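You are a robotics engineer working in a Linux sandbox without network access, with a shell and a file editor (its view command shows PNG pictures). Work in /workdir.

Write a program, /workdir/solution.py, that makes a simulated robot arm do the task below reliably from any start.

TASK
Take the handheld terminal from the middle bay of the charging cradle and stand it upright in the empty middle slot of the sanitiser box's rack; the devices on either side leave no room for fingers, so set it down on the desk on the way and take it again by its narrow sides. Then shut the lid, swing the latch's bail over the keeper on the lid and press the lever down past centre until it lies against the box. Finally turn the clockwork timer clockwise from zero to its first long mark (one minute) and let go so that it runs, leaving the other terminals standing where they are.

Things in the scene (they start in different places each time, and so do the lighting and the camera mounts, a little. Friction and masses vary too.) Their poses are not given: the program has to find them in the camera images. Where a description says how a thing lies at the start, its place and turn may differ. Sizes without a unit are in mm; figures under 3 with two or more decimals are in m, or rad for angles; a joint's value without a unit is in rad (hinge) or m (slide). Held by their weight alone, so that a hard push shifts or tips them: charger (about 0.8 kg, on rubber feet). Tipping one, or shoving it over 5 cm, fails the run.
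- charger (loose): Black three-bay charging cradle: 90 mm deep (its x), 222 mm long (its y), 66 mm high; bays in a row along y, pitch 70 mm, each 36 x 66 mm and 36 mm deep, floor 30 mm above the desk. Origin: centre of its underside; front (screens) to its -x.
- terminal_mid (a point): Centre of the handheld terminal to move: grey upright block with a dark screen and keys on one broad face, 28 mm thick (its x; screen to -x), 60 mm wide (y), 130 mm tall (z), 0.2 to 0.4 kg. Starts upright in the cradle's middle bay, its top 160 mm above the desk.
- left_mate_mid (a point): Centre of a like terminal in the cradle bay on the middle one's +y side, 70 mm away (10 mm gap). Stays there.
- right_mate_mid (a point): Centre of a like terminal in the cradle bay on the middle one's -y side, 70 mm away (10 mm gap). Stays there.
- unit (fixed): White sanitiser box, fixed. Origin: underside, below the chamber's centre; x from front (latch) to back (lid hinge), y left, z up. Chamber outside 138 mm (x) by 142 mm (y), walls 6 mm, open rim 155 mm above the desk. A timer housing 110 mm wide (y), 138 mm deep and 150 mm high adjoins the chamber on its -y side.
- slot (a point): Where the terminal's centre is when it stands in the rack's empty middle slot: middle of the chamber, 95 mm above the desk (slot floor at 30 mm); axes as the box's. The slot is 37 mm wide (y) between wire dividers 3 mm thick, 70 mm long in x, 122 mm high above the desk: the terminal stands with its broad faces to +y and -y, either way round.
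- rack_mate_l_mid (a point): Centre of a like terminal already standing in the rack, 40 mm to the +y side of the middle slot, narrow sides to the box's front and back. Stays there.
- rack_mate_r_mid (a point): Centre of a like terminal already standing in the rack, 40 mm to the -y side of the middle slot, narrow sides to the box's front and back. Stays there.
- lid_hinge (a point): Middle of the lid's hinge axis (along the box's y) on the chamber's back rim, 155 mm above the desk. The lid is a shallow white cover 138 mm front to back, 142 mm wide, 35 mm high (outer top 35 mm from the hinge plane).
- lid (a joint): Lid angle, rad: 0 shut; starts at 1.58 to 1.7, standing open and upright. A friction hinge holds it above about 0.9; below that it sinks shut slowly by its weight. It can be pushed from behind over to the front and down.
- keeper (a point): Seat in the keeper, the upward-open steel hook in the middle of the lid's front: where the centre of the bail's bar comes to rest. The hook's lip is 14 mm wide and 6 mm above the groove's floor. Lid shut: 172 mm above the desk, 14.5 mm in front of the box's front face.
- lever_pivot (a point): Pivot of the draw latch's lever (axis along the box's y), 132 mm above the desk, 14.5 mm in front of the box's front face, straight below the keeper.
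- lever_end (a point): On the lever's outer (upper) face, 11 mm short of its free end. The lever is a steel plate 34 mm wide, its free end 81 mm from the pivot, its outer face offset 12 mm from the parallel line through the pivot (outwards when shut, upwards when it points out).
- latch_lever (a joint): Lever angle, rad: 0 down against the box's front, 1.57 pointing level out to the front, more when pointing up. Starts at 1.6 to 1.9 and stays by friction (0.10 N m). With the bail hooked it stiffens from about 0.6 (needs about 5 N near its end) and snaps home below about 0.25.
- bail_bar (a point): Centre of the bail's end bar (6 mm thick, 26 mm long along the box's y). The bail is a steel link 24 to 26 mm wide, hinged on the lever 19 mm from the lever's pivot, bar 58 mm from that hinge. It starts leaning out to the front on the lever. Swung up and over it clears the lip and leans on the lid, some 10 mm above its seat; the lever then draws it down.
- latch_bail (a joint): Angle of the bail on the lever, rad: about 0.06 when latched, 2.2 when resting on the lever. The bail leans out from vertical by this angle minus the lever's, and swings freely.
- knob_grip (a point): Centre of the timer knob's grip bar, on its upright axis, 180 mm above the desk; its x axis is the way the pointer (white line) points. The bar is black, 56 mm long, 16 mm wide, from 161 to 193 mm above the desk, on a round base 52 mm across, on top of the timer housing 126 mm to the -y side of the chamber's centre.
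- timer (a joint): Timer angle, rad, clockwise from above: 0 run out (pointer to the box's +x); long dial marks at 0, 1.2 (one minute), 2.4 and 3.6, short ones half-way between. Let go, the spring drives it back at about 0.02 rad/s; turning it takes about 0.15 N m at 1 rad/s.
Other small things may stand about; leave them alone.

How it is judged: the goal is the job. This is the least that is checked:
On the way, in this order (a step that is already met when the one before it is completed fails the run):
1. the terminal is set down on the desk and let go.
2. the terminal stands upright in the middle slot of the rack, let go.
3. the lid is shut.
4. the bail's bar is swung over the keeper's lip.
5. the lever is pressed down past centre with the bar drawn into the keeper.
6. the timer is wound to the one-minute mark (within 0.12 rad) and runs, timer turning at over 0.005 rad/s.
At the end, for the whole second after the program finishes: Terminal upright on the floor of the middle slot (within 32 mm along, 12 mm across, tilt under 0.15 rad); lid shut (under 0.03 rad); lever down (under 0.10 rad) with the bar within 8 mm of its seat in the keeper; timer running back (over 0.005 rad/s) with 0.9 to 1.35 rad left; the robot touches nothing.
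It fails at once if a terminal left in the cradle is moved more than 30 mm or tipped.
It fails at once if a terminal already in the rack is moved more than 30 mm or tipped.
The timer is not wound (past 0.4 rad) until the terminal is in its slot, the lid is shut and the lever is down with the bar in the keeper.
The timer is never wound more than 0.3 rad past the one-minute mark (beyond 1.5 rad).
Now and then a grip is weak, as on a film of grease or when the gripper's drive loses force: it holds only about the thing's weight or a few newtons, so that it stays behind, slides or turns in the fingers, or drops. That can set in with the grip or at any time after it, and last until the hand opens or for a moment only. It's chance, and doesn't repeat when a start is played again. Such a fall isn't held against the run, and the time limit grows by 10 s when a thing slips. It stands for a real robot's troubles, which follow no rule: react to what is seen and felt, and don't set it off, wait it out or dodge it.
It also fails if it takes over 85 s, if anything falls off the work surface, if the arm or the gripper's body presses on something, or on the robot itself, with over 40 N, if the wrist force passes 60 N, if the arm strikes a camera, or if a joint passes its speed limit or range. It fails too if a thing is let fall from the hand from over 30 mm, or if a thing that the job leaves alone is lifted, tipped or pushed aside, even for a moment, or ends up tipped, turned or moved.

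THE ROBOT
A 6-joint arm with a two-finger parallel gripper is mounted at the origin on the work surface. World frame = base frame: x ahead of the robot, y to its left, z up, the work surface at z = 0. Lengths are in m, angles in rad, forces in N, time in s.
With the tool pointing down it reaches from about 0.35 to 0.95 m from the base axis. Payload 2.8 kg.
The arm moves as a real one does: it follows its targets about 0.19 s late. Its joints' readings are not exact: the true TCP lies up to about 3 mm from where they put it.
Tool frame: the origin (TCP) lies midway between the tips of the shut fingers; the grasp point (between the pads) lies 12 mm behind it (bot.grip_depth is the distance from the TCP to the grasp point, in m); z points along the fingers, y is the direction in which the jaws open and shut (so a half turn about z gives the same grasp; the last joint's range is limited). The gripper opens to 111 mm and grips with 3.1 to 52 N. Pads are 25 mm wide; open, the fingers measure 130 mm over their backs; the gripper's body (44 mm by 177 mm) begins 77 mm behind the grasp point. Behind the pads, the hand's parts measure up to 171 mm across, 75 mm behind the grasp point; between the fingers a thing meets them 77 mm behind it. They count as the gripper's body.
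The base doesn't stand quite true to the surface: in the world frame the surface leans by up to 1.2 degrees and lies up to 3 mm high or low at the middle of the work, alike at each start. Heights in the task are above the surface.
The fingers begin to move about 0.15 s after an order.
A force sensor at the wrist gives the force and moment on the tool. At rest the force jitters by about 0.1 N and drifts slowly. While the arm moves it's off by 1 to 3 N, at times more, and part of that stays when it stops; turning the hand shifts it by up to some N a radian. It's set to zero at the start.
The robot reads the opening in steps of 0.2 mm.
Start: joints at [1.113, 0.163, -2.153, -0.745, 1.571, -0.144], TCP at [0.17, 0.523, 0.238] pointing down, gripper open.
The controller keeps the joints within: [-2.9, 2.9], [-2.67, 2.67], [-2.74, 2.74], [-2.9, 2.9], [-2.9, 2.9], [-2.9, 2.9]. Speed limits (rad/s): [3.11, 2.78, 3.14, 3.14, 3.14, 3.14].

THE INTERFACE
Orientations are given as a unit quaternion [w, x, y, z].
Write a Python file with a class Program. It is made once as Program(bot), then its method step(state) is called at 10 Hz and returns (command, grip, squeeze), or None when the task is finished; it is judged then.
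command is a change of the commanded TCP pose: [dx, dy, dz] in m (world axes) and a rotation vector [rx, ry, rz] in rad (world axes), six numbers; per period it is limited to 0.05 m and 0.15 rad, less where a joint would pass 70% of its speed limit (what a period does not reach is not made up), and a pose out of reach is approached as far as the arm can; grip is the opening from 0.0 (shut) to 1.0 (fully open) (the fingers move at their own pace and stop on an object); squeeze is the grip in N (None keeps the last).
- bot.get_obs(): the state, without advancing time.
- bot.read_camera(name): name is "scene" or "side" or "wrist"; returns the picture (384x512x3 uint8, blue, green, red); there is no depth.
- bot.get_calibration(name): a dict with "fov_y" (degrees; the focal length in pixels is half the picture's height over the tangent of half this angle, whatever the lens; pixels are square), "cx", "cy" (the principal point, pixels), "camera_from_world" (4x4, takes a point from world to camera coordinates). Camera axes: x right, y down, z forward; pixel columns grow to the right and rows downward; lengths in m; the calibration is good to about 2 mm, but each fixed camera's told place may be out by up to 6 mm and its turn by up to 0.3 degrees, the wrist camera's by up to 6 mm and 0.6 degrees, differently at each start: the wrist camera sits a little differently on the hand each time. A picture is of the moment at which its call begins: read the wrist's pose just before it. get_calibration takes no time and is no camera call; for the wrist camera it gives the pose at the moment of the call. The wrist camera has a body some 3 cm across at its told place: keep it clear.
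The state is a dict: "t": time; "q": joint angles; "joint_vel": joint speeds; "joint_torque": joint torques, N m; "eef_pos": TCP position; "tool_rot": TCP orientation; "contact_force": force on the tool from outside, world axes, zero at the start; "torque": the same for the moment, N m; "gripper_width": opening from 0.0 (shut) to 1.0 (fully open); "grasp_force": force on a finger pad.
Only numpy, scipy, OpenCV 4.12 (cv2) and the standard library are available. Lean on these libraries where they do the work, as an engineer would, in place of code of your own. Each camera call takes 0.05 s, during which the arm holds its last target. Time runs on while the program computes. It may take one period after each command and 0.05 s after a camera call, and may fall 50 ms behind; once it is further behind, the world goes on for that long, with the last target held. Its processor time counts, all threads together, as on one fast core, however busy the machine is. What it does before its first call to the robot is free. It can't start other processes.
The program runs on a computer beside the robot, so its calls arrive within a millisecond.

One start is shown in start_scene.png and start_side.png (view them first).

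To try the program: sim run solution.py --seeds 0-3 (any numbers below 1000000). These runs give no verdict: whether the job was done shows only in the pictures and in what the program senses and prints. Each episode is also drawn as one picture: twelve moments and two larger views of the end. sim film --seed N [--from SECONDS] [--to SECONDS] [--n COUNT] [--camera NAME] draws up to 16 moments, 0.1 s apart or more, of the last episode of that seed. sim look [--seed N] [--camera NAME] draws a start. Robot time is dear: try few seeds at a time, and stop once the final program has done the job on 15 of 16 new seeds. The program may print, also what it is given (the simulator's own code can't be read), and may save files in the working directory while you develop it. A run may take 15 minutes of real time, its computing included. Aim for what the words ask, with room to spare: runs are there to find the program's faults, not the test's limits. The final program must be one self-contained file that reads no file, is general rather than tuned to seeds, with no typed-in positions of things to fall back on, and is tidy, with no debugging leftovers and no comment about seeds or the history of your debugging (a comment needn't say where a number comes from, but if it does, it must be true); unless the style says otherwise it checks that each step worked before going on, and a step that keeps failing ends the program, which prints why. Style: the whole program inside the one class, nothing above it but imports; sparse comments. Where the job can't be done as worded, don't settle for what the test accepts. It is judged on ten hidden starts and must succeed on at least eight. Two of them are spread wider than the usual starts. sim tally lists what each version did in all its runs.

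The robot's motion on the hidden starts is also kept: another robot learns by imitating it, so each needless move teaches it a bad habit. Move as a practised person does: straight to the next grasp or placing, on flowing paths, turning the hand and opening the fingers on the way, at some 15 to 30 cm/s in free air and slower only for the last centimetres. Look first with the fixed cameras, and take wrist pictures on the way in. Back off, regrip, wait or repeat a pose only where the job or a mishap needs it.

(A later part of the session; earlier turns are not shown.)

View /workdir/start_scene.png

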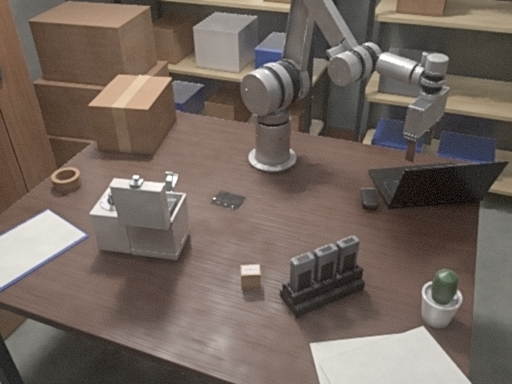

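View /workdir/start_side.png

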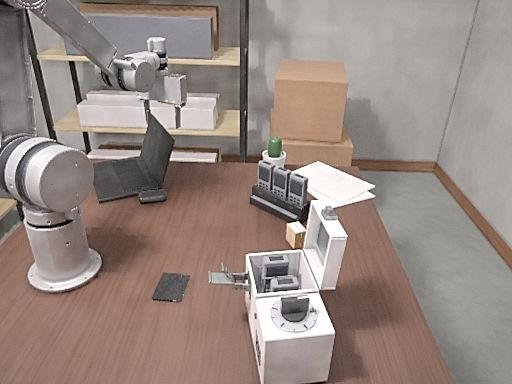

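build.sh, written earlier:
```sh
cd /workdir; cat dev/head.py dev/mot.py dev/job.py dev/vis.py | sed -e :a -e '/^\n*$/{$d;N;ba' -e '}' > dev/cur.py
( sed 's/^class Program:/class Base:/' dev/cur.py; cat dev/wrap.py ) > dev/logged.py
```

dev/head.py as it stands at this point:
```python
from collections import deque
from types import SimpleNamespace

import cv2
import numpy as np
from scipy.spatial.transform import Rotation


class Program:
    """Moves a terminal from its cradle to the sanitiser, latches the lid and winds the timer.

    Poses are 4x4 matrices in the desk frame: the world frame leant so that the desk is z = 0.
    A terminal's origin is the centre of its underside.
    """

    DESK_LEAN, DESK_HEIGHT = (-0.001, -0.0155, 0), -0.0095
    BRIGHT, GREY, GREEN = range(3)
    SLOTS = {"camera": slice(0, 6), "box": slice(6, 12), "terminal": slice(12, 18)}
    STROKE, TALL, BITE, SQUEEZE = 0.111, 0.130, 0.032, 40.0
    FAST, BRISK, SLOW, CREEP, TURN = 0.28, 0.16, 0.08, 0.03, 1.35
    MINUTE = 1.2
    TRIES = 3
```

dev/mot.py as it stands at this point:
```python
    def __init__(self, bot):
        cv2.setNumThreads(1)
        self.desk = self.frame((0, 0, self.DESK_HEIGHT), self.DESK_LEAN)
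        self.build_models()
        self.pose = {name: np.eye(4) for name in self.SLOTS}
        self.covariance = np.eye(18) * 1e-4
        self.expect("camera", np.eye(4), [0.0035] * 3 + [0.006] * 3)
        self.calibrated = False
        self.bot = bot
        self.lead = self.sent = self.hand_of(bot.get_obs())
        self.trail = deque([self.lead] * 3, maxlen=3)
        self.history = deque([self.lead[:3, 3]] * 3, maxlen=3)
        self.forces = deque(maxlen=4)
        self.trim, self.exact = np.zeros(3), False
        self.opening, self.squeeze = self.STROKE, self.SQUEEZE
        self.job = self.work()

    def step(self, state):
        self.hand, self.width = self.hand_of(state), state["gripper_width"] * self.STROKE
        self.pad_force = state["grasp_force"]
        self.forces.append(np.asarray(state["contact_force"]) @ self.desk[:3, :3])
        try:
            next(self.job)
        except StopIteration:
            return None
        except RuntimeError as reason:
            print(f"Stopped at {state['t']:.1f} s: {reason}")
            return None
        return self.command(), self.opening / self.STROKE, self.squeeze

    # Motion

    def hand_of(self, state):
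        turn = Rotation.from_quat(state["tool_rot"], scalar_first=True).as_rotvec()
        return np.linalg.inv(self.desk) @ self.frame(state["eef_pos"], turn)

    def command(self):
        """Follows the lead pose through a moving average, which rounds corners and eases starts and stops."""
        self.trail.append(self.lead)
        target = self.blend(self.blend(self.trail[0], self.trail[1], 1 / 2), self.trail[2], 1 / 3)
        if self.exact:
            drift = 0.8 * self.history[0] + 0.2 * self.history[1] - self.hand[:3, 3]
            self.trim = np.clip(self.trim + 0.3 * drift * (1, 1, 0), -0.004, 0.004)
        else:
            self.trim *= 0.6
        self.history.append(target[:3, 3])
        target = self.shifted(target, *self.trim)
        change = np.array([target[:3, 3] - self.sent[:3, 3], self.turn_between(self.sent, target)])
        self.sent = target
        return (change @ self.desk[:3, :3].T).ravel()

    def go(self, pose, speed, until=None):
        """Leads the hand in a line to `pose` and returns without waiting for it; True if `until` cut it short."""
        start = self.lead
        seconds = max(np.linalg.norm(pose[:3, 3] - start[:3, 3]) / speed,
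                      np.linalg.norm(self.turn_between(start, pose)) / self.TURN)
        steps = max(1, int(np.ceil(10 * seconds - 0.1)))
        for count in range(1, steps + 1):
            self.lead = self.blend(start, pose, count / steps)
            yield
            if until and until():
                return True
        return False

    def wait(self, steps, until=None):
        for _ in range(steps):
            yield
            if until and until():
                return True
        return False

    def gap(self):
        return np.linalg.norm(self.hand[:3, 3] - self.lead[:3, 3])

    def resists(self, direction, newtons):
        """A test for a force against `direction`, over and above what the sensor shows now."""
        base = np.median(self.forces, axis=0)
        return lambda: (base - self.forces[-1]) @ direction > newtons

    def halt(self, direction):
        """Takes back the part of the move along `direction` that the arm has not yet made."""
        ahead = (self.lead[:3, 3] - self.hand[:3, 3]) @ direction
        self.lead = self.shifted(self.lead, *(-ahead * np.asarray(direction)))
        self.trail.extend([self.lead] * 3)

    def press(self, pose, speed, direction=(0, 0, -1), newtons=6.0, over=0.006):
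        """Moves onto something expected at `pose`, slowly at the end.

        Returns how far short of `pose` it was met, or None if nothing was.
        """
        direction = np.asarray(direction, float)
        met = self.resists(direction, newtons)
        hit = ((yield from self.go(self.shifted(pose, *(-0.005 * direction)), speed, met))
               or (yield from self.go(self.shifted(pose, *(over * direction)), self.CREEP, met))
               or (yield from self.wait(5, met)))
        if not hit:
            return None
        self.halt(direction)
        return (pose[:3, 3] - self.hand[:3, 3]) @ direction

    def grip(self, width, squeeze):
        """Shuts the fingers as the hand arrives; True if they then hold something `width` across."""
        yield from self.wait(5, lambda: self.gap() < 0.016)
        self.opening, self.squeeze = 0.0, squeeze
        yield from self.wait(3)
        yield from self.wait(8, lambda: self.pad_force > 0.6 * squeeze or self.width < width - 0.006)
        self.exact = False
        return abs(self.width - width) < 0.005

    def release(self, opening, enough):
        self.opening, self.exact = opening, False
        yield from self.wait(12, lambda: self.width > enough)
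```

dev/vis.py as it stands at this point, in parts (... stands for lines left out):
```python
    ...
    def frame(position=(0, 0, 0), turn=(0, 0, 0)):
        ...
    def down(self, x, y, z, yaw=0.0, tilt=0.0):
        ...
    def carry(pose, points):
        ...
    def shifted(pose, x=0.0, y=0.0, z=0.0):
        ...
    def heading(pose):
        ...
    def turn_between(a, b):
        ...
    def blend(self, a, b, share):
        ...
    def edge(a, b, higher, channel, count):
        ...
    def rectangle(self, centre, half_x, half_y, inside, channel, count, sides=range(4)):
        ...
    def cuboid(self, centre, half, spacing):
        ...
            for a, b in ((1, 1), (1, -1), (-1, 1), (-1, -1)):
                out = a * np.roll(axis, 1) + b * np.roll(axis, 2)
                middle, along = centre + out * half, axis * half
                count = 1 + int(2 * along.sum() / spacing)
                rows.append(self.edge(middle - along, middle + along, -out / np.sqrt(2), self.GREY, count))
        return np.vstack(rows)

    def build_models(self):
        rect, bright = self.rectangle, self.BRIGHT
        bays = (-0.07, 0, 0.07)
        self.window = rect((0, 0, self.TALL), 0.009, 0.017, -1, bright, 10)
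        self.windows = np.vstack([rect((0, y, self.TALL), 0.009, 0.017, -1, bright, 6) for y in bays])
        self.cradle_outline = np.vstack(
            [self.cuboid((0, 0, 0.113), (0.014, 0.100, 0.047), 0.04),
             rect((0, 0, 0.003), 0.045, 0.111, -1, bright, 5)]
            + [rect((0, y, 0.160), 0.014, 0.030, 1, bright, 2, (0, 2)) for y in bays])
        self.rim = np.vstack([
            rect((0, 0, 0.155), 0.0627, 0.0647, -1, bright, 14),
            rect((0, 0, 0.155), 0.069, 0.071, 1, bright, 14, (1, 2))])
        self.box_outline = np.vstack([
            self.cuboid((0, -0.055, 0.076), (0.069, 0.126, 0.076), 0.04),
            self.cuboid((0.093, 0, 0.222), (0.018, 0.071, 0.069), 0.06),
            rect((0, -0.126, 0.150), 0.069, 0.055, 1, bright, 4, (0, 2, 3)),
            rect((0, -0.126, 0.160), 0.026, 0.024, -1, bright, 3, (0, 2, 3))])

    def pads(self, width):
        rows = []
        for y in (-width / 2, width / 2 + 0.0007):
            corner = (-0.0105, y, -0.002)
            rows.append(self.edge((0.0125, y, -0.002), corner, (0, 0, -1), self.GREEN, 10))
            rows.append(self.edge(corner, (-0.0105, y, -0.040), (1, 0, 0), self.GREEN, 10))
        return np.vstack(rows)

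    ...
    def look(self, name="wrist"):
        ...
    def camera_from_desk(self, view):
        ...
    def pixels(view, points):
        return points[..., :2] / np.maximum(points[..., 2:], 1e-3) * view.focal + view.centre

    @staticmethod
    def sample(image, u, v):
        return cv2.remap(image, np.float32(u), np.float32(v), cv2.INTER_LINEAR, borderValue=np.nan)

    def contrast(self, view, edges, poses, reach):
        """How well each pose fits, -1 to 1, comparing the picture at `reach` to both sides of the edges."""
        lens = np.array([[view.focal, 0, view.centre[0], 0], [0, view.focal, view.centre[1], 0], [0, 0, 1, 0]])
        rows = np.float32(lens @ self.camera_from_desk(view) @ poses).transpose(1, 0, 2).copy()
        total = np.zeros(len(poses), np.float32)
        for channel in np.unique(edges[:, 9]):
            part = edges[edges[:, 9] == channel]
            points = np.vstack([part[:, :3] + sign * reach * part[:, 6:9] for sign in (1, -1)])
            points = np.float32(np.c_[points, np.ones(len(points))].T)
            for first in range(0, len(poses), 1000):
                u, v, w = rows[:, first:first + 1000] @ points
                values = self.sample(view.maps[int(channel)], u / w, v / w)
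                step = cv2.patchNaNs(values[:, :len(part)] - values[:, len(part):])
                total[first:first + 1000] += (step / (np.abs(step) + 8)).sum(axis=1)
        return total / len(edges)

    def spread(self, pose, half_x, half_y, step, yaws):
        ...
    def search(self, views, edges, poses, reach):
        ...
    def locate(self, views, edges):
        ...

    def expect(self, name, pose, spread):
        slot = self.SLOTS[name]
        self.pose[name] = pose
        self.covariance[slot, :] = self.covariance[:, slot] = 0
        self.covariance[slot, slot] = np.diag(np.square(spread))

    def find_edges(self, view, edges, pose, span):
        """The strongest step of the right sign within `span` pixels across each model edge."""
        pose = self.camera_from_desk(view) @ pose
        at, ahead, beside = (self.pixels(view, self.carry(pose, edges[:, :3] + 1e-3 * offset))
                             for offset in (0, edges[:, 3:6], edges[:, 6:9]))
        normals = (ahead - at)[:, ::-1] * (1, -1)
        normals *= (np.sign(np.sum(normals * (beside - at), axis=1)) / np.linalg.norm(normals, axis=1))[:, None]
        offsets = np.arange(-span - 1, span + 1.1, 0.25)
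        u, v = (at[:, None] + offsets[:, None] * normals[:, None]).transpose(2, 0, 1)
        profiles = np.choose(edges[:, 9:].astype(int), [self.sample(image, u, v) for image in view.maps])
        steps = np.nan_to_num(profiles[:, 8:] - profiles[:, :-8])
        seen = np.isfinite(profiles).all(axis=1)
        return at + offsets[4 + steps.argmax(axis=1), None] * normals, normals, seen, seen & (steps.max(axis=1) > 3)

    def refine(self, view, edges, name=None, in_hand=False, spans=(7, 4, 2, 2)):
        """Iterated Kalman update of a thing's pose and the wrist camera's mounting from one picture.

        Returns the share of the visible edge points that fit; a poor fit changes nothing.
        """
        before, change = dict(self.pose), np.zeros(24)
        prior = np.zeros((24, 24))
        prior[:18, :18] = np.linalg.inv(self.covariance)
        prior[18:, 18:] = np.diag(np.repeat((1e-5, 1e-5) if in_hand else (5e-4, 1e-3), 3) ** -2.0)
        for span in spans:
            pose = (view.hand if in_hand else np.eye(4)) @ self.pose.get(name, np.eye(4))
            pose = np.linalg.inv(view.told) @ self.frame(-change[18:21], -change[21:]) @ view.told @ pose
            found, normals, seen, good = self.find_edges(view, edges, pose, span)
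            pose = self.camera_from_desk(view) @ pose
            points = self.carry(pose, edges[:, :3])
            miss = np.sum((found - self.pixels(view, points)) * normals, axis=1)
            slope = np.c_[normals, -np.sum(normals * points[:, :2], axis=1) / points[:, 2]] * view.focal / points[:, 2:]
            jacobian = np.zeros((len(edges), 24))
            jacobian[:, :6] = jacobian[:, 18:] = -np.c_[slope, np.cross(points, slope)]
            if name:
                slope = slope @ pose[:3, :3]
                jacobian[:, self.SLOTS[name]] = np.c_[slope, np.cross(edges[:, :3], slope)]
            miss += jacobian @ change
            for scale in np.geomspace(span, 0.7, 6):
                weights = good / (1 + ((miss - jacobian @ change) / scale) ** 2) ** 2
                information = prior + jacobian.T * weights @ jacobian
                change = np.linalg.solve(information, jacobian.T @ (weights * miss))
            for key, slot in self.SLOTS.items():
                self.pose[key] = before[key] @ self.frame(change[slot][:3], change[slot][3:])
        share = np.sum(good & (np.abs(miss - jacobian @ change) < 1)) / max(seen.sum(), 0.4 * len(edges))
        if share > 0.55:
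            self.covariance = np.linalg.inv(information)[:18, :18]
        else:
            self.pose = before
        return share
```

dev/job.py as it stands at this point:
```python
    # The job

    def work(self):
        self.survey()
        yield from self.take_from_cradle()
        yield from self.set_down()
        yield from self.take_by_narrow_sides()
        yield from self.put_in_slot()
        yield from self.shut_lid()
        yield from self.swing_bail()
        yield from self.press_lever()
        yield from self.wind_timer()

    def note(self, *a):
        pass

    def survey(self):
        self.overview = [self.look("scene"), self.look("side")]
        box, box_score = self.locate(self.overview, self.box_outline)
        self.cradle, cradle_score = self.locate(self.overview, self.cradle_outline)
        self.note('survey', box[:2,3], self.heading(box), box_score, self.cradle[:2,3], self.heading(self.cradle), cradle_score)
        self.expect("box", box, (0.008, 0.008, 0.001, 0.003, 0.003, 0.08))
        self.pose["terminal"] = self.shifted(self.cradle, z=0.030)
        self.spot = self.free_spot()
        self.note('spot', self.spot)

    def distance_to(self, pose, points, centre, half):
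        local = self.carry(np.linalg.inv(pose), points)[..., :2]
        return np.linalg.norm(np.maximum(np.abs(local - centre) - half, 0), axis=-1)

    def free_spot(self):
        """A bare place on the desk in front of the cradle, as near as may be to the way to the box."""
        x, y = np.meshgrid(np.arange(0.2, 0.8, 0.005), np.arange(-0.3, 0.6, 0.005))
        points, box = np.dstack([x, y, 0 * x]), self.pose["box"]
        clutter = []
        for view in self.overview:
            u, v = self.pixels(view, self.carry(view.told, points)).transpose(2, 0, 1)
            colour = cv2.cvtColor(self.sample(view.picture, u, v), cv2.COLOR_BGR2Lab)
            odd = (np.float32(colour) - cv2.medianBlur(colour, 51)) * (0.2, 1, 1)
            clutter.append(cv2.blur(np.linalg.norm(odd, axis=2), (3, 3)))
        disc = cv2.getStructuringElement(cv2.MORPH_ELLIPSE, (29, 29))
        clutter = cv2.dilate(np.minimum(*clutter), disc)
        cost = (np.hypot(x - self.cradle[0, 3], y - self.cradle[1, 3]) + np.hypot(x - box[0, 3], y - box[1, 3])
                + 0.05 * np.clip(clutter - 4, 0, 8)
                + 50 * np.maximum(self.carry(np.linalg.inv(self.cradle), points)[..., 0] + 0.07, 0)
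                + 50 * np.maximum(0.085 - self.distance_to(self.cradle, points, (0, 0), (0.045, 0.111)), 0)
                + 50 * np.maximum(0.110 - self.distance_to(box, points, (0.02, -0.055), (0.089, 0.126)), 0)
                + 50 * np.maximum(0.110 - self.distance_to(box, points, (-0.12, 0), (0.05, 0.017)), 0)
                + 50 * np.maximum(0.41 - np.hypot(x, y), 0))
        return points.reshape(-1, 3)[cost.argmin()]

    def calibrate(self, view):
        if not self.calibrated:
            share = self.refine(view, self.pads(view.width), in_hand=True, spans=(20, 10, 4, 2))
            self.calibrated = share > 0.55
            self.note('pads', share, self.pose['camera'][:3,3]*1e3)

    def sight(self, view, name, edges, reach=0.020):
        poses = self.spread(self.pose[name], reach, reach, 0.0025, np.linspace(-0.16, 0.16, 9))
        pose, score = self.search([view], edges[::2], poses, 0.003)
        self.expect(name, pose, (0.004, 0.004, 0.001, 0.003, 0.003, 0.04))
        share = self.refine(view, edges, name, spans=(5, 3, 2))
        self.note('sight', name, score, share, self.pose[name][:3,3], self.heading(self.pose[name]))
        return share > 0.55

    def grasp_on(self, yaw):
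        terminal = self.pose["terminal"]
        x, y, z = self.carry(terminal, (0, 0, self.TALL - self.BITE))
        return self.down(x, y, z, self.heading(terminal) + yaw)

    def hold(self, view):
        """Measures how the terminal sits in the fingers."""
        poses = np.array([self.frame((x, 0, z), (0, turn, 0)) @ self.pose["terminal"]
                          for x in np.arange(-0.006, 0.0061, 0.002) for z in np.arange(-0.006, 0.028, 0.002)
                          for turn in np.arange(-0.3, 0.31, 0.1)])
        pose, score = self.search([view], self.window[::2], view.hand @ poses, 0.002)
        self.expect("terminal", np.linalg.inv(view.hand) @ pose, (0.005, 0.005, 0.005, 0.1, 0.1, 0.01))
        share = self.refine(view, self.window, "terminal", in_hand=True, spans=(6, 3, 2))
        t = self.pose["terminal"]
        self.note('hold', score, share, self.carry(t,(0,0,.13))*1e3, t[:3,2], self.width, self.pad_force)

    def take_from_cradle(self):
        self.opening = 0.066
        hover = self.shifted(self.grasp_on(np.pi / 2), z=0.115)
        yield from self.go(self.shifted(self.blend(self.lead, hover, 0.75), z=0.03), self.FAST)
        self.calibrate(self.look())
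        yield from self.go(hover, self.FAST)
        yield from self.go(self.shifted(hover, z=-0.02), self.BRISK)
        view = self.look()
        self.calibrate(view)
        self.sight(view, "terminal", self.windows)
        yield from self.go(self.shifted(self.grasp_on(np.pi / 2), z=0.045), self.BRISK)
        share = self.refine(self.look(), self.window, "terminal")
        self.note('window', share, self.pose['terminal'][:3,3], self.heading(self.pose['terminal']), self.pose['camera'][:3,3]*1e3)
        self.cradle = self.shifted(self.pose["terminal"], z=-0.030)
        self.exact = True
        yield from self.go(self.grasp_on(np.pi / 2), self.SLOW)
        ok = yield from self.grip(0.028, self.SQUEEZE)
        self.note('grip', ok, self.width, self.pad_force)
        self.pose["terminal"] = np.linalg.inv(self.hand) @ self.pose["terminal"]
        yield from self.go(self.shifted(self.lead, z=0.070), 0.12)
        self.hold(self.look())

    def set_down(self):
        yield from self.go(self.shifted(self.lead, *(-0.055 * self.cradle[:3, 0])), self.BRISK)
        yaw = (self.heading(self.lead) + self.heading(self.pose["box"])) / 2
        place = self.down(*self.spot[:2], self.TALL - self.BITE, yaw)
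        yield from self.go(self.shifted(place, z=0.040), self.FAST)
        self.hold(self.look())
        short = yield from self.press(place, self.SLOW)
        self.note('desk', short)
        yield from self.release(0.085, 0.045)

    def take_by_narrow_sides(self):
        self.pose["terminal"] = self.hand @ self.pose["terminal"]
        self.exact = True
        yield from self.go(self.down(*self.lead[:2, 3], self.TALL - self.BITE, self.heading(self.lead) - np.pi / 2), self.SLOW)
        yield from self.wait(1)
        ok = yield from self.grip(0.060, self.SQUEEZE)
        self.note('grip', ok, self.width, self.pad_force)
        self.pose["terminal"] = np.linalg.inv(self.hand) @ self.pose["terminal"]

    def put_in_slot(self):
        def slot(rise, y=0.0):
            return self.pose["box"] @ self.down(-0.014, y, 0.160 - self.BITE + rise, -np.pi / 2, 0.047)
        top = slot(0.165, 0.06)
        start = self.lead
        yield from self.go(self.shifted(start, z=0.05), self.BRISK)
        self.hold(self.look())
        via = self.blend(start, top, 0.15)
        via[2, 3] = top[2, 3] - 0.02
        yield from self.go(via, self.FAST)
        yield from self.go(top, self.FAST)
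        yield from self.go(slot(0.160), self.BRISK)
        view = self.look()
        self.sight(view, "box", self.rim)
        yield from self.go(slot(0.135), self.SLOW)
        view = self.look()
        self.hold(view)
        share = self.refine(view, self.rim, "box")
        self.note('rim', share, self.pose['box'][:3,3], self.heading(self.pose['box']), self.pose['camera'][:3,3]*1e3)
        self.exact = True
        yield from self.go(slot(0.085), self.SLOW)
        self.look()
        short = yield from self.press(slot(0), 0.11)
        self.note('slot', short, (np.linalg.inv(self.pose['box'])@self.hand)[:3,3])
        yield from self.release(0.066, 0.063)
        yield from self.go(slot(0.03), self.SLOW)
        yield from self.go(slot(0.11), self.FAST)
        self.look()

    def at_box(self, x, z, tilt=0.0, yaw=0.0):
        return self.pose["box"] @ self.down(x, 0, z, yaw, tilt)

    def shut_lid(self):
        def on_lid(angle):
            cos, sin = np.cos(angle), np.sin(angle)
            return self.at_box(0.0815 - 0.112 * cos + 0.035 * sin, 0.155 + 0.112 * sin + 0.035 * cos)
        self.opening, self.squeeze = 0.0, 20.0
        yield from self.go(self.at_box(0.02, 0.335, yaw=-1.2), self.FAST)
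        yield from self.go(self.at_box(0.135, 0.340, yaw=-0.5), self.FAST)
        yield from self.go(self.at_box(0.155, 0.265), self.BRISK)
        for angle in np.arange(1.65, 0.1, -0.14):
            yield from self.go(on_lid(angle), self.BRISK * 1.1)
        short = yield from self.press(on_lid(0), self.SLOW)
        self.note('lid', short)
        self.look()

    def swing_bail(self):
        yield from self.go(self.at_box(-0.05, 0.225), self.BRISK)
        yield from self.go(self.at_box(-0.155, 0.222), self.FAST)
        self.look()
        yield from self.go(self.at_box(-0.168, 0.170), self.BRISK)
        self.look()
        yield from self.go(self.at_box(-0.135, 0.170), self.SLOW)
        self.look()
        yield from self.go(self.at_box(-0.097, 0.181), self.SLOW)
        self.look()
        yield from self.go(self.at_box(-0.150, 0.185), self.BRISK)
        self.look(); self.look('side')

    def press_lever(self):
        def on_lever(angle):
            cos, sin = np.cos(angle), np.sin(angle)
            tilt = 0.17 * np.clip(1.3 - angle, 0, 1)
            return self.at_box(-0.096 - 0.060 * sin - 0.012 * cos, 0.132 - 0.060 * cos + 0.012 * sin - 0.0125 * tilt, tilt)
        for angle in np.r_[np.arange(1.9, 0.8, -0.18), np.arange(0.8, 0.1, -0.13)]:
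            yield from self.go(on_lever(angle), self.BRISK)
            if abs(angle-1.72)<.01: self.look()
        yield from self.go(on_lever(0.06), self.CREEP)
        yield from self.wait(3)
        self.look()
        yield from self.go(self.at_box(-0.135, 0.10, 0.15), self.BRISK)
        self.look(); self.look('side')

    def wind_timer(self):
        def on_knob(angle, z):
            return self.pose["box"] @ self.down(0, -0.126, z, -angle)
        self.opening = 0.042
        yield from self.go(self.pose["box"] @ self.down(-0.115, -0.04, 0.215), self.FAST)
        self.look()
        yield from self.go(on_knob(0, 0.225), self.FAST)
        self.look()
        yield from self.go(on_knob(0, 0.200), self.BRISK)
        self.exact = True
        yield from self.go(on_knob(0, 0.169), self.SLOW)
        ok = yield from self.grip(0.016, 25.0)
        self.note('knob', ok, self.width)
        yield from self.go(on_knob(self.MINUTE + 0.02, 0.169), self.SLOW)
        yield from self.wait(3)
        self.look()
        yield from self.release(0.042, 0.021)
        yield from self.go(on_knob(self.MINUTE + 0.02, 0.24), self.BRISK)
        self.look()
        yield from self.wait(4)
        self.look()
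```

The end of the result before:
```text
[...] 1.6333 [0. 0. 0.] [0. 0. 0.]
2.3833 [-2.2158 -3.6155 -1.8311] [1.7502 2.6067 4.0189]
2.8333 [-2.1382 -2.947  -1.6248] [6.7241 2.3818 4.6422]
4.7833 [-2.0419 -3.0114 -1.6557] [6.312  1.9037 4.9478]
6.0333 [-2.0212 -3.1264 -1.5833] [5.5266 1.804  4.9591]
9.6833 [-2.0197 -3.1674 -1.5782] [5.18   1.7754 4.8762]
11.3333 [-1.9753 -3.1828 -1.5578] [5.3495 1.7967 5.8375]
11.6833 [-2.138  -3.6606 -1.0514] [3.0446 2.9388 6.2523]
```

```bash
cd /workdir; cat > dev/head.py <<'E'
from collections import deque
from itertools import product
from types import SimpleNamespace

import cv2
import numpy as np
from scipy.spatial.transform import Rotation


class Program:
    """Moves a terminal from its cradle to the sanitiser, latches the lid and winds the timer.

    Poses are 4x4 matrices in the desk frame: the world frame leant so that the desk is z = 0.
    A terminal's origin is the centre of its underside. The steps are generators that yield once a period.
    """

    DESK_LEAN, DESK_HEIGHT = (0.001, -0.0135, 0), -0.0078
    BRIGHT, GREY, GREEN = range(3)
    SLOTS = {"camera": slice(0, 6), "box": slice(6, 12), "terminal": slice(12, 18)}
    STROKE, SQUEEZE = 0.111, 16.0
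    THICK, WIDE, TALL, BITE = 0.028, 0.060, 0.130, 0.032
    FAST, BRISK, SLOW, CREEP, TURN = 0.28, 0.17, 0.08, 0.015, 1.4
    DOWN = np.array([0.0, 0.0, -1.0])
    MINUTE = 1.2
    TRIES = 3

    class Failure(Exception):
        """The job cannot be finished."""

    class Mishap(Exception):
        """The terminal is not where it should be and has to be found again."""

E
cat > dev/mot.py <<'E'
    def __init__(self, bot):
        cv2.setNumThreads(1)
        self.desk = self.frame((0, 0, self.DESK_HEIGHT), self.DESK_LEAN)
        self.build_models()
        self.pose = {name: np.eye(4) for name in self.SLOTS}
        self.covariance = np.eye(18) * 1e-4
        self.expect("camera", np.eye(4), [0.0035] * 3 + [0.006] * 3)
        self.calibrated = False
        self.bot = bot
        self.lead = self.sent = self.hand_of(bot.get_obs())
        self.trail = deque([self.lead] * 3, maxlen=3)
        self.forces = deque(maxlen=4)
        self.opening, self.squeeze, self.held_width = self.STROKE, self.SQUEEZE, None
        self.job = self.work()

    def step(self, state):
        self.hand, self.width = self.hand_of(state), state["gripper_width"] * self.STROKE
        self.pad_force = state["grasp_force"]
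        self.forces.append(np.asarray(state["contact_force"]) @ self.desk[:3, :3])
        try:
            next(self.job)
        except StopIteration:
            return None
        except self.Failure as reason:
            print(f"Stopped at {state['t']:.1f} s: {reason}")
            return None
        return self.command(), self.opening / self.STROKE, self.squeeze

E
cat > dev/mot2.py <<'E'
    # Motion

    def hand_of(self, state):
        turn = Rotation.from_quat(state["tool_rot"], scalar_first=True).as_rotvec()
        return np.linalg.inv(self.desk) @ self.frame(state["eef_pos"], turn)

    def command(self):
        """Follows the lead pose through a moving average, which rounds corners and eases starts and stops."""
        self.trail.append(self.lead)
        target = self.blend(self.blend(self.trail[0], self.trail[1], 1 / 2), self.trail[2], 1 / 3)
        change = np.array([target[:3, 3] - self.sent[:3, 3], self.turn_between(self.sent, target)])
        self.sent = target
        return (change @ self.desk[:3, :3].T).ravel()

    def wait(self, steps, until=None):
        for _ in range(steps):
            yield
            if self.held_width and self.width < self.held_width - 0.004:
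                raise self.Mishap("the terminal slipped out of the fingers")
            if until and until():
                return True
        return False

    def go(self, pose, speed, until=None):
        """Leads the hand in a line to `pose` and returns without waiting for it; True if `until` cut it short."""
        start = self.lead
        seconds = max(np.linalg.norm(pose[:3, 3] - start[:3, 3]) / speed,
                      np.linalg.norm(self.turn_between(start, pose)) / self.TURN)
        steps = max(1, int(np.ceil(10 * seconds - 0.05)))
        for count in range(1, steps + 1):
            self.lead = self.blend(start, pose, count / steps)
            if (yield from self.wait(1, until)):
                return True
        return False

    def arrive(self, gap, until=None):
        """Waits until the hand is within `gap` of the lead; True if `until` came first."""
        def near():
            return np.linalg.norm(self.hand[:3, 3] - self.lead[:3, 3]) < gap
        yield from self.wait(8, lambda: near() or (until and until()))
        return bool(until and until())

    def resists(self, direction, newtons):
        """A test for a force against `direction`, over and above what the sensor shows now."""
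        base = np.median(self.forces, axis=0)
        return lambda: (base - self.forces[-1]) @ direction > newtons

    def halt(self, direction):
        """Takes back the part of the move along `direction` that the arm has not yet made."""
        ahead = (self.lead[:3, 3] - self.hand[:3, 3]) @ direction
        self.lead = self.shifted(self.lead, *(-ahead * direction))
        self.trail.extend([self.lead] * 3)

    def lower(self, path):
        """Follows (pose, speed) pairs down and feels for the support at the last pose.

        Returns how far above that pose the support was met, or None if there was none.
        """
        end, blocked = path[-1][0], self.resists(self.DOWN, 6.0)
        for pose, speed in path[:-1] + [(self.shifted(end, z=0.002), path[-1][1])]:
            if met := (yield from self.go(pose, speed, blocked)):
                break
        else:
            touches = self.resists(self.DOWN, 4.0)
            met = yield from self.go(self.shifted(end, z=-0.030), self.CREEP, touches)
        self.halt(self.DOWN)
        return self.hand[2, 3] - end[2, 3] if met else None

    def reach(self, pose, gap):
        """Lowers the open fingers round something; False if they land on it."""
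        blocked = self.resists(self.DOWN, 7.0)
        if (yield from self.go(pose, self.SLOW, blocked)) or (yield from self.arrive(gap, blocked)):
            self.halt(self.DOWN)
            return False
        return True

    def grip(self, width, squeeze):
        """Shuts the fingers; True if they then hold something `width` across."""
        self.opening, self.squeeze = 0.0, squeeze
        yield from self.wait(2)
        yield from self.wait(9, lambda: self.width < width - 0.005
                             or (self.pad_force > 0.6 * squeeze and self.width < width + 0.002))
        return abs(self.width - width) < 0.005

    def release(self, opening, enough):
        self.opening, self.held_width = opening, None
        yield from self.wait(12, lambda: self.width > enough)

E
python3 - <<'E'
s=open('/workdir/dev/vis.py').read()
a=s.index('    def build_models'); b=s.index('    def pads')
s=s[:a]+'''    def moved(self, pose, edges):
        turn = pose[:3, :3].T
        return np.c_[self.carry(pose, edges[:, :3]), edges[:, 3:6] @ turn, edges[:, 6:9] @ turn, edges[:, 9]]

    def build_models(self):
        rect, bright = self.rectangle, self.BRIGHT
        bays = (-0.07, 0, 0.07)
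        self.window = rect((0, 0, self.TALL), 0.009, 0.017, -1, bright, 10)
        self.windows = np.vstack([rect((0, y, self.TALL), 0.009, 0.017, -1, bright, 6) for y in bays])
        self.battery = self.moved(self.frame((0.014, 0, 0.0545), (0, np.pi / 2, 0)),
                                  rect((0, 0, 0), 0.0405, 0.020, -1, bright, 8))
        self.feet = rect((0, 0, 0.0036), 0.014, 0.030, 1, self.GREY, 8)
        self.cradle_outline = np.vstack(
            [self.cuboid((0, 0, 0.113), (0.014, 0.100, 0.047), 0.04),
             rect((0, 0, 0.003), 0.045, 0.111, -1, bright, 5)]
            + [rect((0, y, 0.160), 0.014, 0.030, 1, bright, 2, (0, 2)) for y in bays])
        self.box_outline = np.vstack([
            self.cuboid((0, -0.055, 0.076), (0.069, 0.126, 0.076), 0.04),
            self.cuboid((0.093, 0, 0.222), (0.018, 0.071, 0.069), 0.06),
            rect((0, -0.126, 0.150), 0.069, 0.055, 1, bright, 4, (0, 2, 3)),
            rect((0, -0.126, 0.160), 0.026, 0.024, -1, bright, 3, (0, 2, 3))])
        self.housing = rect((0, -0.126, 0.1465), 0.069, 0.0546, 1, bright, 10, (0, 2, 3))
        self.chamber = np.vstack(
            [rect((0, 0, 0.155), 0.0629, 0.0647, -1, bright, 12),
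             rect((0, 0, 0.155), 0.069, 0.0712, 1, bright, 12, (1, 2)), self.housing]
            + [rect((0, y, 0.160), 0.013, 0.009, -1, bright, 6, (1, 3)) for y in (-0.04, 0.04)])
        self.lid = rect((0, 0, 0.1888), 0.069, 0.071, 1, bright, 24, (0, 1, 2, 3))
        mark = rect((0.039, 0, 0.1525), 0.0056, 0.0011, -1, bright, 3)
        self.dial = np.vstack([self.moved(self.frame((0, -0.126, 0), (0, 0, -minutes * self.MINUTE)), mark)
                               for minutes in range(4)] + [self.housing])
        self.pointer = np.vstack([rect((0.0157, 0, 0.1925), 0.011, 0.0019, 1, bright, 10, (1, 3)),
                                  rect((0.0157, 0, 0.1925), 0.011, 0.0019, 1, bright, 2, (0, 2))])

'''+s[b:]
s=s.replace("(-width / 2, width / 2 + 0.0007)","(-width / 2 + 0.0004, width / 2 + 0.0003)").replace("corner = (-0.0105","corner = (-0.0103").replace("(-0.0105, y, -0.040)","(-0.0103, y, -0.040)")
s=s.replace("(5e-4, 1e-3)","(8e-4, 1.5e-3)").replace("weights = good /","weights = 0.4 * good /")
s=s.replace('''    def contrast(''','''    def hide_load(self, view):
        """Blanks the held terminal and the fingers beside it."""
        corners = self.carry(self.pose["terminal"], list(product((-0.017, 0.017), (-0.033, 0.033), (0, self.TALL))))
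        fingers = list(product((-0.013, 0.013), (-0.040, 0.040), (-0.08, 0)))
        for points in (corners, fingers):
            outline = self.pixels(view, self.carry(self.camera_from_desk(view) @ view.hand, points))
            for image in view.maps:
                cv2.fillConvexPoly(image, cv2.convexHull(np.int32(outline)), np.nan)

    def contrast(''')
s=s.replace('''    def find_edges(''','''    def loosen(self, name, spread):
        slot = self.SLOTS[name]
        self.covariance[slot, slot] += np.diag(np.square(spread))

    def find_edges(''')
s=s.replace('''        Returns the share of the visible edge points that fit; a poor fit changes nothing.''','''        Returns whether most of the visible edge points fit; if not, nothing is changed.''')
s=s.replace('''        if share > 0.55:
            self.covariance = np.linalg.inv(information)[:18, :18]
        else:
            self.pose = before
        return share
''','''        self.note('  fit', name, len(edges), seen.sum(), share, self.pose[name][:3,3]*1e3 if name else '', self.heading(self.pose[name]) if name else '', (self.pose['camera'][:3,3]*1e3).round(1), (self.turn_between(np.eye(4),self.pose['camera'])*1e3).round(1))
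        if share < 0.5:
            self.pose = before
            return False
        self.covariance = np.linalg.inv(information)[:18, :18]
        return True
''')
open('/workdir/dev/vis.py','w').write(s)

j=open('/workdir/dev/job.py').read()
open('/workdir/dev/job_old.py','w').write(j)
a=j.index('    def distance_to'); b=j.index('    def calibrate')
spot=j[a:b].replace("[..., 0] + 0.07, 0)","[..., 0] + 0.085, 0)")
open('/workdir/dev/job.py','w').write('''    # The job

    def work(self):
        self.survey()
        yield from self.move_terminal()
        yield from self.shut_lid()
        yield from self.swing_bail()
        yield from self.press_lever()
        yield from self.wind_timer()

    def note(self, *a):
        pass

    def survey(self):
        self.overview = [self.look("scene"), self.look("side")]
        box, box_score = self.locate(self.overview, self.box_outline)
        self.cradle, cradle_score = self.locate(self.overview, self.cradle_outline)
        self.note('survey', box[:2,3], self.heading(box), box_score, self.cradle[:2,3], self.heading(self.cradle), cradle_score)
        if min(box_score, cradle_score) < 0.12:
            raise self.Failure("the fixed cameras do not show both the box and the cradle")
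        self.pose["box"] = box
        self.pose["terminal"] = self.shifted(self.cradle, z=0.030)

'''+spot+'''    def move_terminal(self):
        try:
            yield from self.take_from_cradle()
            yield from self.set_down()
            yield from self.take_by_narrow_sides()
            yield from self.put_in_slot()
        except self.Mishap as mishap:
            self.note('MISHAP', mishap)
            self.held_width = None
            self.opening = 0.1
            yield from self.go(self.down(*self.hand[:2,3], 0.3, self.heading(self.hand)), self.BRISK)
            yield from self.wait(5)
            self.look(); self.look('scene'); self.look('side')
            raise self.Failure(mishap)

    def calibrate(self, view):
        if not self.calibrated:
            self.calibrated = self.refine(view, self.pads(view.width), in_hand=True, spans=(20, 10, 4, 2))

    def sight(self, view, name, edges):
        """Finds a standing thing in a wrist picture, within 2 cm of where it is thought to be."""
        poses = self.spread(self.pose[name], 0.02, 0.02, 0.0025, np.linspace(-0.16, 0.16, 9))
        pose, _ = self.search([view], edges[::2], poses, 0.003)
        self.expect(name, pose, (0.004, 0.004, 0.0012, 0.003, 0.003, 0.04))
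        return self.refine(view, edges, name, spans=(5, 3, 2))

    def grasp_on(self, yaw, rise=0.0):
        terminal = self.pose["terminal"]
        return self.down(*self.carry(terminal, (0, 0, self.TALL - self.BITE + rise)), self.heading(terminal) + yaw)

    def terminal_edges(self, terminal, view):
        """The edges of a terminal that face the camera."""
        x, y, _ = np.linalg.inv(self.camera_from_desk(view) @ terminal)[:3, 3]
        feet = self.feet[self.feet[:, 6:8] @ (x, y) < -0.045]
        return np.vstack([self.window, feet] + [self.battery] * bool(x > 0.045))

    def take(self, width):
        """Grips the upright terminal; from here on its pose is kept in the tool frame."""
        if not (yield from self.grip(width, self.SQUEEZE)):
            raise self.Mishap("the fingers did not shut on the terminal")
        seat = np.linalg.inv(self.hand) @ self.pose["terminal"]
        square = self.down(0, 0, 0, np.round(self.heading(seat) / (np.pi / 2)) * np.pi / 2)
        top = self.carry(seat, (0, 0, self.TALL))
        self.pose["terminal"] = self.seat = self.shifted(square, top[0], 0, top[2] + self.TALL)
        self.held_width = self.width
        self.note('take', top*1e3, self.width, self.pad_force)

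    def feel_seat(self, view):
        """Measures how the terminal now sits in the fingers; returns how far it has slid and turned."""
        spread = np.abs(self.seat[:3, :3].T) @ np.array([[0.004, 0.0002, 0.004], [0.001, 0.04, 0.001]]).T
        last, pivot = self.pose["terminal"], self.frame((0, 0, -self.BITE / 2))
        edges = self.terminal_edges(view.hand @ last, view)
        self.expect("terminal", last, spread.T.ravel())
        if not self.refine(view, edges, "terminal", in_hand=True, spans=(5, 3, 2)):
            poses = np.array([self.frame((x, 0, z - self.BITE / 2), (0, turn, 0)) @ np.linalg.inv(pivot) @ last
                              for turn in np.linspace(-0.3, 0.3, 21) for x, z in ((0, 0),)])
            poses = np.vstack([poses + self.frame((x, 0, z)) - np.eye(4)
                               for x, z in product(np.linspace(-0.006, 0.006, 7), np.arange(-0.016, 0.031, 0.002))])
            pose, _ = self.search([view], edges, view.hand @ poses, 0.002)
            self.expect("terminal", np.linalg.inv(view.hand) @ pose, spread.T.ravel())
            if not self.refine(view, edges, "terminal", in_hand=True, spans=(5, 3, 2)):
                self.pose["terminal"] = last
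        now = self.pose["terminal"]
        self.note('seat', self.carry(now,(0,0,.13))*1e3, now[:3,3]*1e3)
        return now[2, 3] - self.seat[2, 3], np.linalg.norm(self.turn_between(self.seat, now))

    def holding_at(self, terminal):
        """The hand pose that puts the held terminal at the given pose."""
        return terminal @ np.linalg.inv(self.pose["terminal"])

    def take_from_cradle(self):
        self.opening = 0.066
        hover = self.grasp_on(np.pi / 2, 0.115)
        yield from self.go(self.shifted(self.blend(self.lead, hover, 0.7), z=0.025), self.FAST)
        self.calibrate(self.look())
        yield from self.go(hover, self.FAST)
        yield from self.go(self.shifted(hover, z=-0.03), self.BRISK)
        for _ in range(self.TRIES):
            view = self.look()
            self.calibrate(view)
            if self.sight(view, "terminal", self.windows):
                break
            yield from self.wait(2)
        else:
            raise self.Failure("the wrist camera does not find the terminals in the cradle")
        yield from self.go(self.grasp_on(np.pi / 2, 0.035), self.BRISK)
        self.refine(self.look(), self.window, "terminal")
        self.cradle = self.shifted(self.pose["terminal"], z=-0.030)
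        if not (yield from self.reach(self.grasp_on(np.pi / 2), 0.012)):
            raise self.Mishap("the fingers landed on the terminal")
        yield from self.take(self.THICK)
        yield from self.go(self.shifted(self.lead, z=0.068), 0.14)
        self.note('slid', *self.feel_seat(self.look()))

    def set_down(self):
        yield from self.go(self.shifted(self.lead, *(-0.068 * self.cradle[:3, 0])), self.BRISK)
        turn = (self.heading(self.pose["box"]) - np.pi / 2 - self.heading(self.cradle)) / 2
        place = self.frame(self.spot, (0, 0, self.heading(self.cradle) + turn))
        yield from self.go(self.shifted(self.holding_at(place), z=0.035), self.FAST)
        self.note('slid', *self.feel_seat(self.look()))
        yield from self.stand(place)

    def stand(self, place):
        """Stands the held terminal on the desk and lets go."""
        height = yield from self.lower([(self.holding_at(place), self.SLOW)])
        self.note('desk', height, self.hand[:3,3])
        standing = self.hand @ self.pose["terminal"]
        yield from self.release(0.086, self.width + 0.012)
        spread = np.abs(self.seat[:3, :3].T) @ (0.003, 0.0008, 0.001)
        self.expect("terminal", self.frame((*standing[:2, 3], 0), (0, 0, self.heading(standing))),
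                    (*spread, 0.003, 0.003, 0.01))
        view = self.look()
        if height is None or not self.refine(view, self.window, "terminal"):
            raise self.Mishap("the terminal does not stand where it was put")

    def take_by_narrow_sides(self):
        yield from self.go(self.grasp_on(0), self.SLOW)
        view = self.look()
        self.refine(view, self.terminal_edges(self.pose["terminal"], view), "terminal")
        yield from self.take(self.WIDE)

    def put_in_slot(self):
        def slot(rise, x=-0.020, y=0.0):
            return self.holding_at(self.pose["box"] @ self.frame((x, y, 0.030 + rise), (0, -0.035, 0))
                                   @ self.frame(turn=(0, 0, -np.pi / 2)))
        start, above = self.lead, slot(0.170, y=0.06)
        yield from self.go(self.shifted(start, z=0.06), self.BRISK)
        self.note('slid', *self.feel_seat(self.look()))
        via = self.blend(start, above, 0.025 / np.linalg.norm(above[:2, 3] - start[:2, 3]))
        via[2, 3] = above[2, 3] - 0.015
        yield from self.go(via, self.FAST)
        yield from self.go(above, self.FAST)
        yield from self.go(slot(0.165, y=0.012), self.BRISK)
        for _ in range(self.TRIES):
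            view = self.look()
            self.note('slid', *self.feel_seat(view))
            self.hide_load(view)
            if self.sight(view, "box", self.chamber):
                break
            yield from self.wait(2)
        else:
            raise self.Failure("the wrist camera does not find the box")
        yield from self.go(slot(0.135, y=0.003), self.SLOW)
        view = self.look()
        self.note('slid', *self.feel_seat(view))
        self.hide_load(view)
        self.refine(view, self.chamber, "box")
        height = yield from self.lower([(slot(0.115), self.SLOW), (slot(0.070), self.SLOW), (slot(0.001, -0.0135), 0.12)])
        self.note('slot', height, (np.linalg.inv(self.pose['box'])@self.hand)[:3,3])
        if height is None or height > 0.02:
            raise self.Failure("the terminal did not go down into the slot")
        self.pose["terminal"] = self.pose["box"] @ self.frame((-0.0135, 0, 0.030), (0, 0, -np.pi / 2))
        yield from self.release(0.070, 0.064)
        yield from self.go(self.shifted(self.lead, z=0.035), 0.12)
        yield from self.go(self.shifted(self.lead, z=0.075), self.FAST)
        if not self.in_slot(self.look()):
            raise self.Mishap("the terminal does not stand in the slot")

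    def in_slot(self, view):
        middle = self.pose["box"] @ self.frame((0, 0, 0.030), (0, 0, -np.pi / 2))
        poses = np.array([middle + np.outer(middle @ (x, y, 0, 0), (0, 0, 0, 1))
                          for x, y in product(np.linspace(-0.01, 0.01, 11), np.linspace(-0.03, 0.03, 31))])
        pose, _ = self.search([view], self.window, poses, 0.002)
        self.expect("terminal", pose, (0.003, 0.003, 0.01, 0.01, 0.01, 0.06))
        if not self.refine(view, self.window, "terminal"):
            return False
        x, y, z = self.carry(np.linalg.inv(self.pose["box"]) @ self.pose["terminal"], (0, 0, self.TALL))
        self.note('in slot', x, y, z)
        return abs(x) < 0.030 and abs(y) < 0.011 and abs(z - 0.160) < 0.008

    # Lid, latch and timer, in the box's frame

    def at_box(self, x, z, tilt=0.0, yaw=0.0, y=0.0):
        return self.pose["box"] @ self.down(x, y, z, yaw, tilt)

    def lid_angle(self, view):
        angles = np.arange(-0.04, 0.4, 0.01)
        swings = np.array([self.frame((0.069, 0, 0.155), (0, angle, 0)) @ self.frame((-0.069, 0, -0.155))
                           for angle in angles])
        boxes = self.spread(self.pose["box"], 0.003, 0.003, 0.001, [0])
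        scores = self.contrast(view, self.lid, (boxes[:, None] @ swings).reshape(-1, 4, 4), 0.0007)
        self.note('lid', angles[scores.argmax() % len(angles)], scores.max())
        return angles[scores.argmax() % len(angles)]

    def shut_lid(self):
        def on_lid(angle):
            cos, sin = np.cos(angle), np.sin(angle)
            return self.at_box(0.0815 - 0.112 * cos + 0.035 * sin, 0.155 + 0.112 * sin + 0.035 * cos)
        self.opening, self.squeeze = 0.0, self.SQUEEZE
        yield from self.go(self.at_box(0.015, 0.328, yaw=-1.15), self.FAST)
        yield from self.go(self.at_box(0.138, 0.330, yaw=-0.47), self.FAST)
        yield from self.go(self.at_box(0.152, 0.268), self.BRISK)
        for angle in np.arange(1.7, 0.15, -0.15):
            yield from self.go(on_lid(angle), 0.18)
        yield from self.go(self.at_box(-0.165, 0.212), 0.23)
        for _ in range(2 * self.TRIES):
            view = self.look()
            if self.lid_angle(view) < 0.035:
                self.loosen("box", (0.001, 0.001, 0.0005, 0, 0, 0))
                self.refine(view, self.lid, "box")
                return
            yield from self.wait(3)
        raise self.Failure("the lid does not shut")

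    def bail_marks(self, view):
        """The sharpest step in brightness across the lever's plate: large while the bail leans over it."""
        x, y = np.meshgrid(np.arange(-0.128, -0.104, 0.0005), np.linspace(-0.006, 0.006, 9))
        points = self.carry(self.camera_from_desk(view) @ self.pose["box"], np.dstack([x, y, 0 * x + 0.18]))
        profile = self.sample(view.maps[self.BRIGHT], *self.pixels(view, points).transpose(2, 0, 1)).mean(axis=0)
        return np.abs(profile[2:] - profile[:-2]).max()

    def swing_bail(self):
        for _ in range(self.TRIES):
            yield from self.go(self.at_box(-0.168, 0.169), 0.13)
            before = self.bail_marks(self.look())
            yield from self.go(self.at_box(-0.137, 0.169), 0.11)
            yield from self.go(self.at_box(-0.097, 0.181), 0.11)
            yield from self.wait(1)
            yield from self.go(self.at_box(-0.162, 0.186), self.BRISK)
            yield from self.go(self.at_box(-0.156, 0.174), self.SLOW)
            after = self.bail_marks(self.look())
            self.note('bail', before, after, (np.linalg.inv(self.pose['box'])@self.hand)[:3,3])
            if True or after < 0.5 * before:
                return
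        raise self.Failure("the bail does not stay over the keeper")

    def lever_sticks_out(self, view):
        side = self.edge((-0.012, 0.017, -0.060), (-0.012, 0.017, -0.081), (0, -1, 0), self.GREY, 8)
        poses = np.array([self.pose["box"] @ self.frame((-0.0835, 0, 0.132), (0, angle, 0))
                          for angle in np.arange(0.3, 1.0, 0.05)])
        score = self.search([view], side, poses, 0.003)[1]
        self.note('lever out', score, (np.linalg.inv(self.pose['box'])@self.hand)[:3,3])
        return score > 0.45

    def press_lever(self):
        def on_lever(angle):
            cos, sin, tilt = np.cos(angle), np.sin(angle), 0.17 * np.clip(1.3 - angle, 0, 1)
            return self.at_box(-0.096 - 0.060 * sin - 0.012 * cos,
                               0.132 - 0.060 * cos + 0.012 * sin - 0.0125 * tilt, tilt)
        inwards = self.pose["box"][:3, 0]
        for _ in range(self.TRIES):
            against = self.resists(inwards, 14.0)
            for angle in (1.7, 1.5, 1.3, 1.1, 0.92, 0.75, 0.6, 0.46, 0.34, 0.24, 0.16, 0.11, 0.09, 0.09, 0.09):
                if (yield from self.go(on_lever(angle), self.BRISK, against)):
                    self.halt(inwards)
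                    break
            short = (on_lever(0)[:3, 3] - self.hand[:3, 3]) @ inwards
            self.note('lever', short)
            yield from self.go(self.at_box(-0.135, 0.10, 0.15), self.BRISK)
            yield from self.go(self.at_box(-0.120, 0.215, y=-0.045), self.FAST)
            if short < 0.014 and not self.lever_sticks_out(self.look()):
                return
            yield from self.go(self.at_box(-0.156, 0.174), self.BRISK)
        raise self.Failure("the lever does not stay down")

    def timer_angle(self, view):
        angles = np.arange(-0.1, 1.7, 0.015)
        turns = np.array([self.frame((0, -0.126, 0), (0, 0, -angle)) for angle in angles])
        boxes = self.spread(self.pose["box"], 0.002, 0.002, 0.0005, [0])
        scores = self.contrast(view, self.pointer, (boxes[:, None] @ turns).reshape(-1, 4, 4), 0.0005)
        self.note('timer', angles[scores.argmax() % len(angles)], scores.max())
        if scores.max() < 0.3:
            raise self.Failure("the timer's pointer cannot be seen")
        return angles[scores.argmax() % len(angles)]

    def wind_timer(self):
        def on_knob(angle, z):
            return self.at_box(0, z, yaw=-angle, y=-0.126)
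        angle, goal = 0.0, self.MINUTE + 0.025
        self.opening = 0.042
        yield from self.go(on_knob(angle, 0.228), self.FAST)
        yield from self.go(on_knob(angle, 0.205), self.BRISK)
        self.loosen("box", (0.001, 0.001, 0.0005, 0, 0, 0))
        self.refine(self.look(), self.dial, "box")
        for _ in range(self.TRIES):
            if (yield from self.reach(on_knob(angle, 0.171), 0.005)) and (yield from self.grip(0.016, 12.0)):
                yield from self.go(on_knob(goal, 0.171), self.SLOW)
                yield from self.wait(3)
                angle = goal
            yield from self.release(0.042, 0.019)
            yield from self.go(on_knob(angle, 0.225), self.BRISK)
            yield from self.arrive(0.012)
            angle = self.timer_angle(self.look())
            if abs(angle - self.MINUTE) < 0.08:
                return
            yield from self.go(on_knob(angle, 0.205), self.BRISK)
        raise self.Failure("the timer does not stay at the one-minute mark")

''')
j=open('/workdir/dev/job.py').read()
j=j.replace('''        self.pose["terminal"] = self.shifted(self.cradle, z=0.030)

''','''        self.pose["terminal"] = self.shifted(self.cradle, z=0.030)
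        self.spot = self.free_spot()
        self.note('spot', self.spot)

''')
open('/workdir/dev/job.py','w').write(j)
E
sed -i 's#dev/job.py dev/vis.py#dev/job.py dev/mot2.py dev/vis.py#' dev/build.sh; sh dev/build.sh; sim run dev/logged.py --seeds 1
```

```text
seed 1: ran (27.87 s, 0.22 s of it while the program computed)
  peaks (forces smoothed over 0.04 s; joint_speed as a share of its limit): {'wrist_N': 21.3, 'joint_speed': 0.53}
  printed:
    id 18365.647
    0.0 survey [ 0.58  -0.094] 0.18 0.2738 [0.564 0.31 ] 0.75 0.2798
    0.0 spot [0.57  0.105 0.   ]
    1.5   fit None 40 40 0.725   [ 3.6 -2.6  0.4] [1.4 2.7 0.6]
    2.3   fit terminal 72 72 0.9167 [562.9087 307.8292  30.0721] 0.6931 [ 3.6 -2.6  0.6] [1.6 2.9 0.1]
    2.6   fit terminal 40 40 1.0 [562.7477 307.862   29.976 ] 0.6928 [ 3.6 -2.5  0.4] [1.9 2.8 0.3]
    4.0 take [  0.0005  -0.5559 -30.7276] 0.0281 15.9221
    4.5   fit terminal 48 48 0.8333 [-0.1696  0.06   99.5415] 1.5708 [ 3.4 -2.5  0.4] [ 2.   3.5 -0.1]
    4.5 seat [  0.4663   0.0856 -30.4569] [-0.1696  0.06   99.5415]
    4.5 slid 0.0003 0.0049
    5.7   fit terminal 48 48 1.0 [ 0.8443  0.0534 98.9938] 1.5708 [ 3.5 -2.5  0.5] [1.7 3.4 0.1]
    5.7 seat [  0.819    0.0763 -31.0062] [ 0.8443  0.0534 98.9938]
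    5.7 slid -0.0003 0.0003
    6.9 desk -0.0006 [0.5708 0.1052 0.0984]
    7.2   fit terminal 40 40 1.0 [571.5986 105.9529  -0.1746] -0.348 [ 3.4 -2.5  0.3] [1.8 3.7 0.4]
    8.4   fit terminal 80 80 0.9375 [571.6429 105.64    -0.1919] -0.3485 [ 3.6 -2.3  0.3] [ 2.4  2.2 -0.3]
    9.0 take [  1.4952  -1.8506 -31.9374] 0.0599 15.9774
    9.4   fit terminal 80 80 0.95 [ 2.2433 -0.0242 97.5042] 0.0 [ 3.6 -2.3  0.3] [ 2.4  2.1 -0.7]
    9.4 seat [  2.776   -0.0359 -32.4947] [ 2.2433 -0.0242 97.5042]
    9.4 slid -0.0006 0.0041
    10.9   fit terminal 80 80 0.7875 [ 1.8156 -0.0083 98.0471] 0.0 [ 3.6 -2.3  0.3] [ 2.4  2.2 -0.8]
    10.9 seat [  2.4348  -0.0131 -31.9515] [ 1.8156 -0.0083 98.0471]
    10.9 slid -0.0 0.0048
    10.9   fit box 126 64 0.9375 [582.4733 -99.0402  -0.1643] 0.1781 [ 3.6 -2.3  0.3] [ 2.5  2.1 -0.5]
    11.5   fit terminal 80 80 0.8625 [ 1.6729  0.0249 98.0653] 0.0 [ 3.6 -2.3  0.3] [ 2.5  2.2 -0.7]
    11.5 seat [  2.3676   0.0328 -31.9328] [ 1.6729  0.0249 98.0653]
    11.5 slid 0.0 0.0053
    11.5   fit box 126 57 0.9298 [582.2365 -98.8347  -0.2593] 0.1789 [ 3.6 -2.3  0.2] [ 2.5  2.1 -0.5]
    13.6 slot -0.0006 [-0.0163  0.0014  0.1283]
    14.5   fit terminal 40 40 1.0 [ 570.5764 -102.1766   29.1917] -1.381 [ 3.6 -2.3  0.2] [ 2.6  2.1 -0.5]
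    14.5 in slot -0.0121 -0.0012 0.1594
    17.8 lid -0.01 0.3441
    17.8   fit box 96 48 0.9375 [582.2793 -97.9197  -0.8157] 0.1784 [ 3.7 -2.2  0.1] [2.2 2.1 0.1]
    19.7 bail 12.9194 1.0669 [-0.145   0.002   0.1845]
    21.3 lever 0.0083
    22.1 lever out 0.2285 [-0.1249 -0.0159  0.1486]
    23.0   fit box 78 78 0.9615 [582.2074 -97.9172  -0.8468] 0.178 [ 3.7 -2.2  0.1] [2.2 2.1 0.1]
    26.5 timer 1.19 0.7707
seed 1 drawn, picture: /workdir/pics/film_16_1.png
1 run
```

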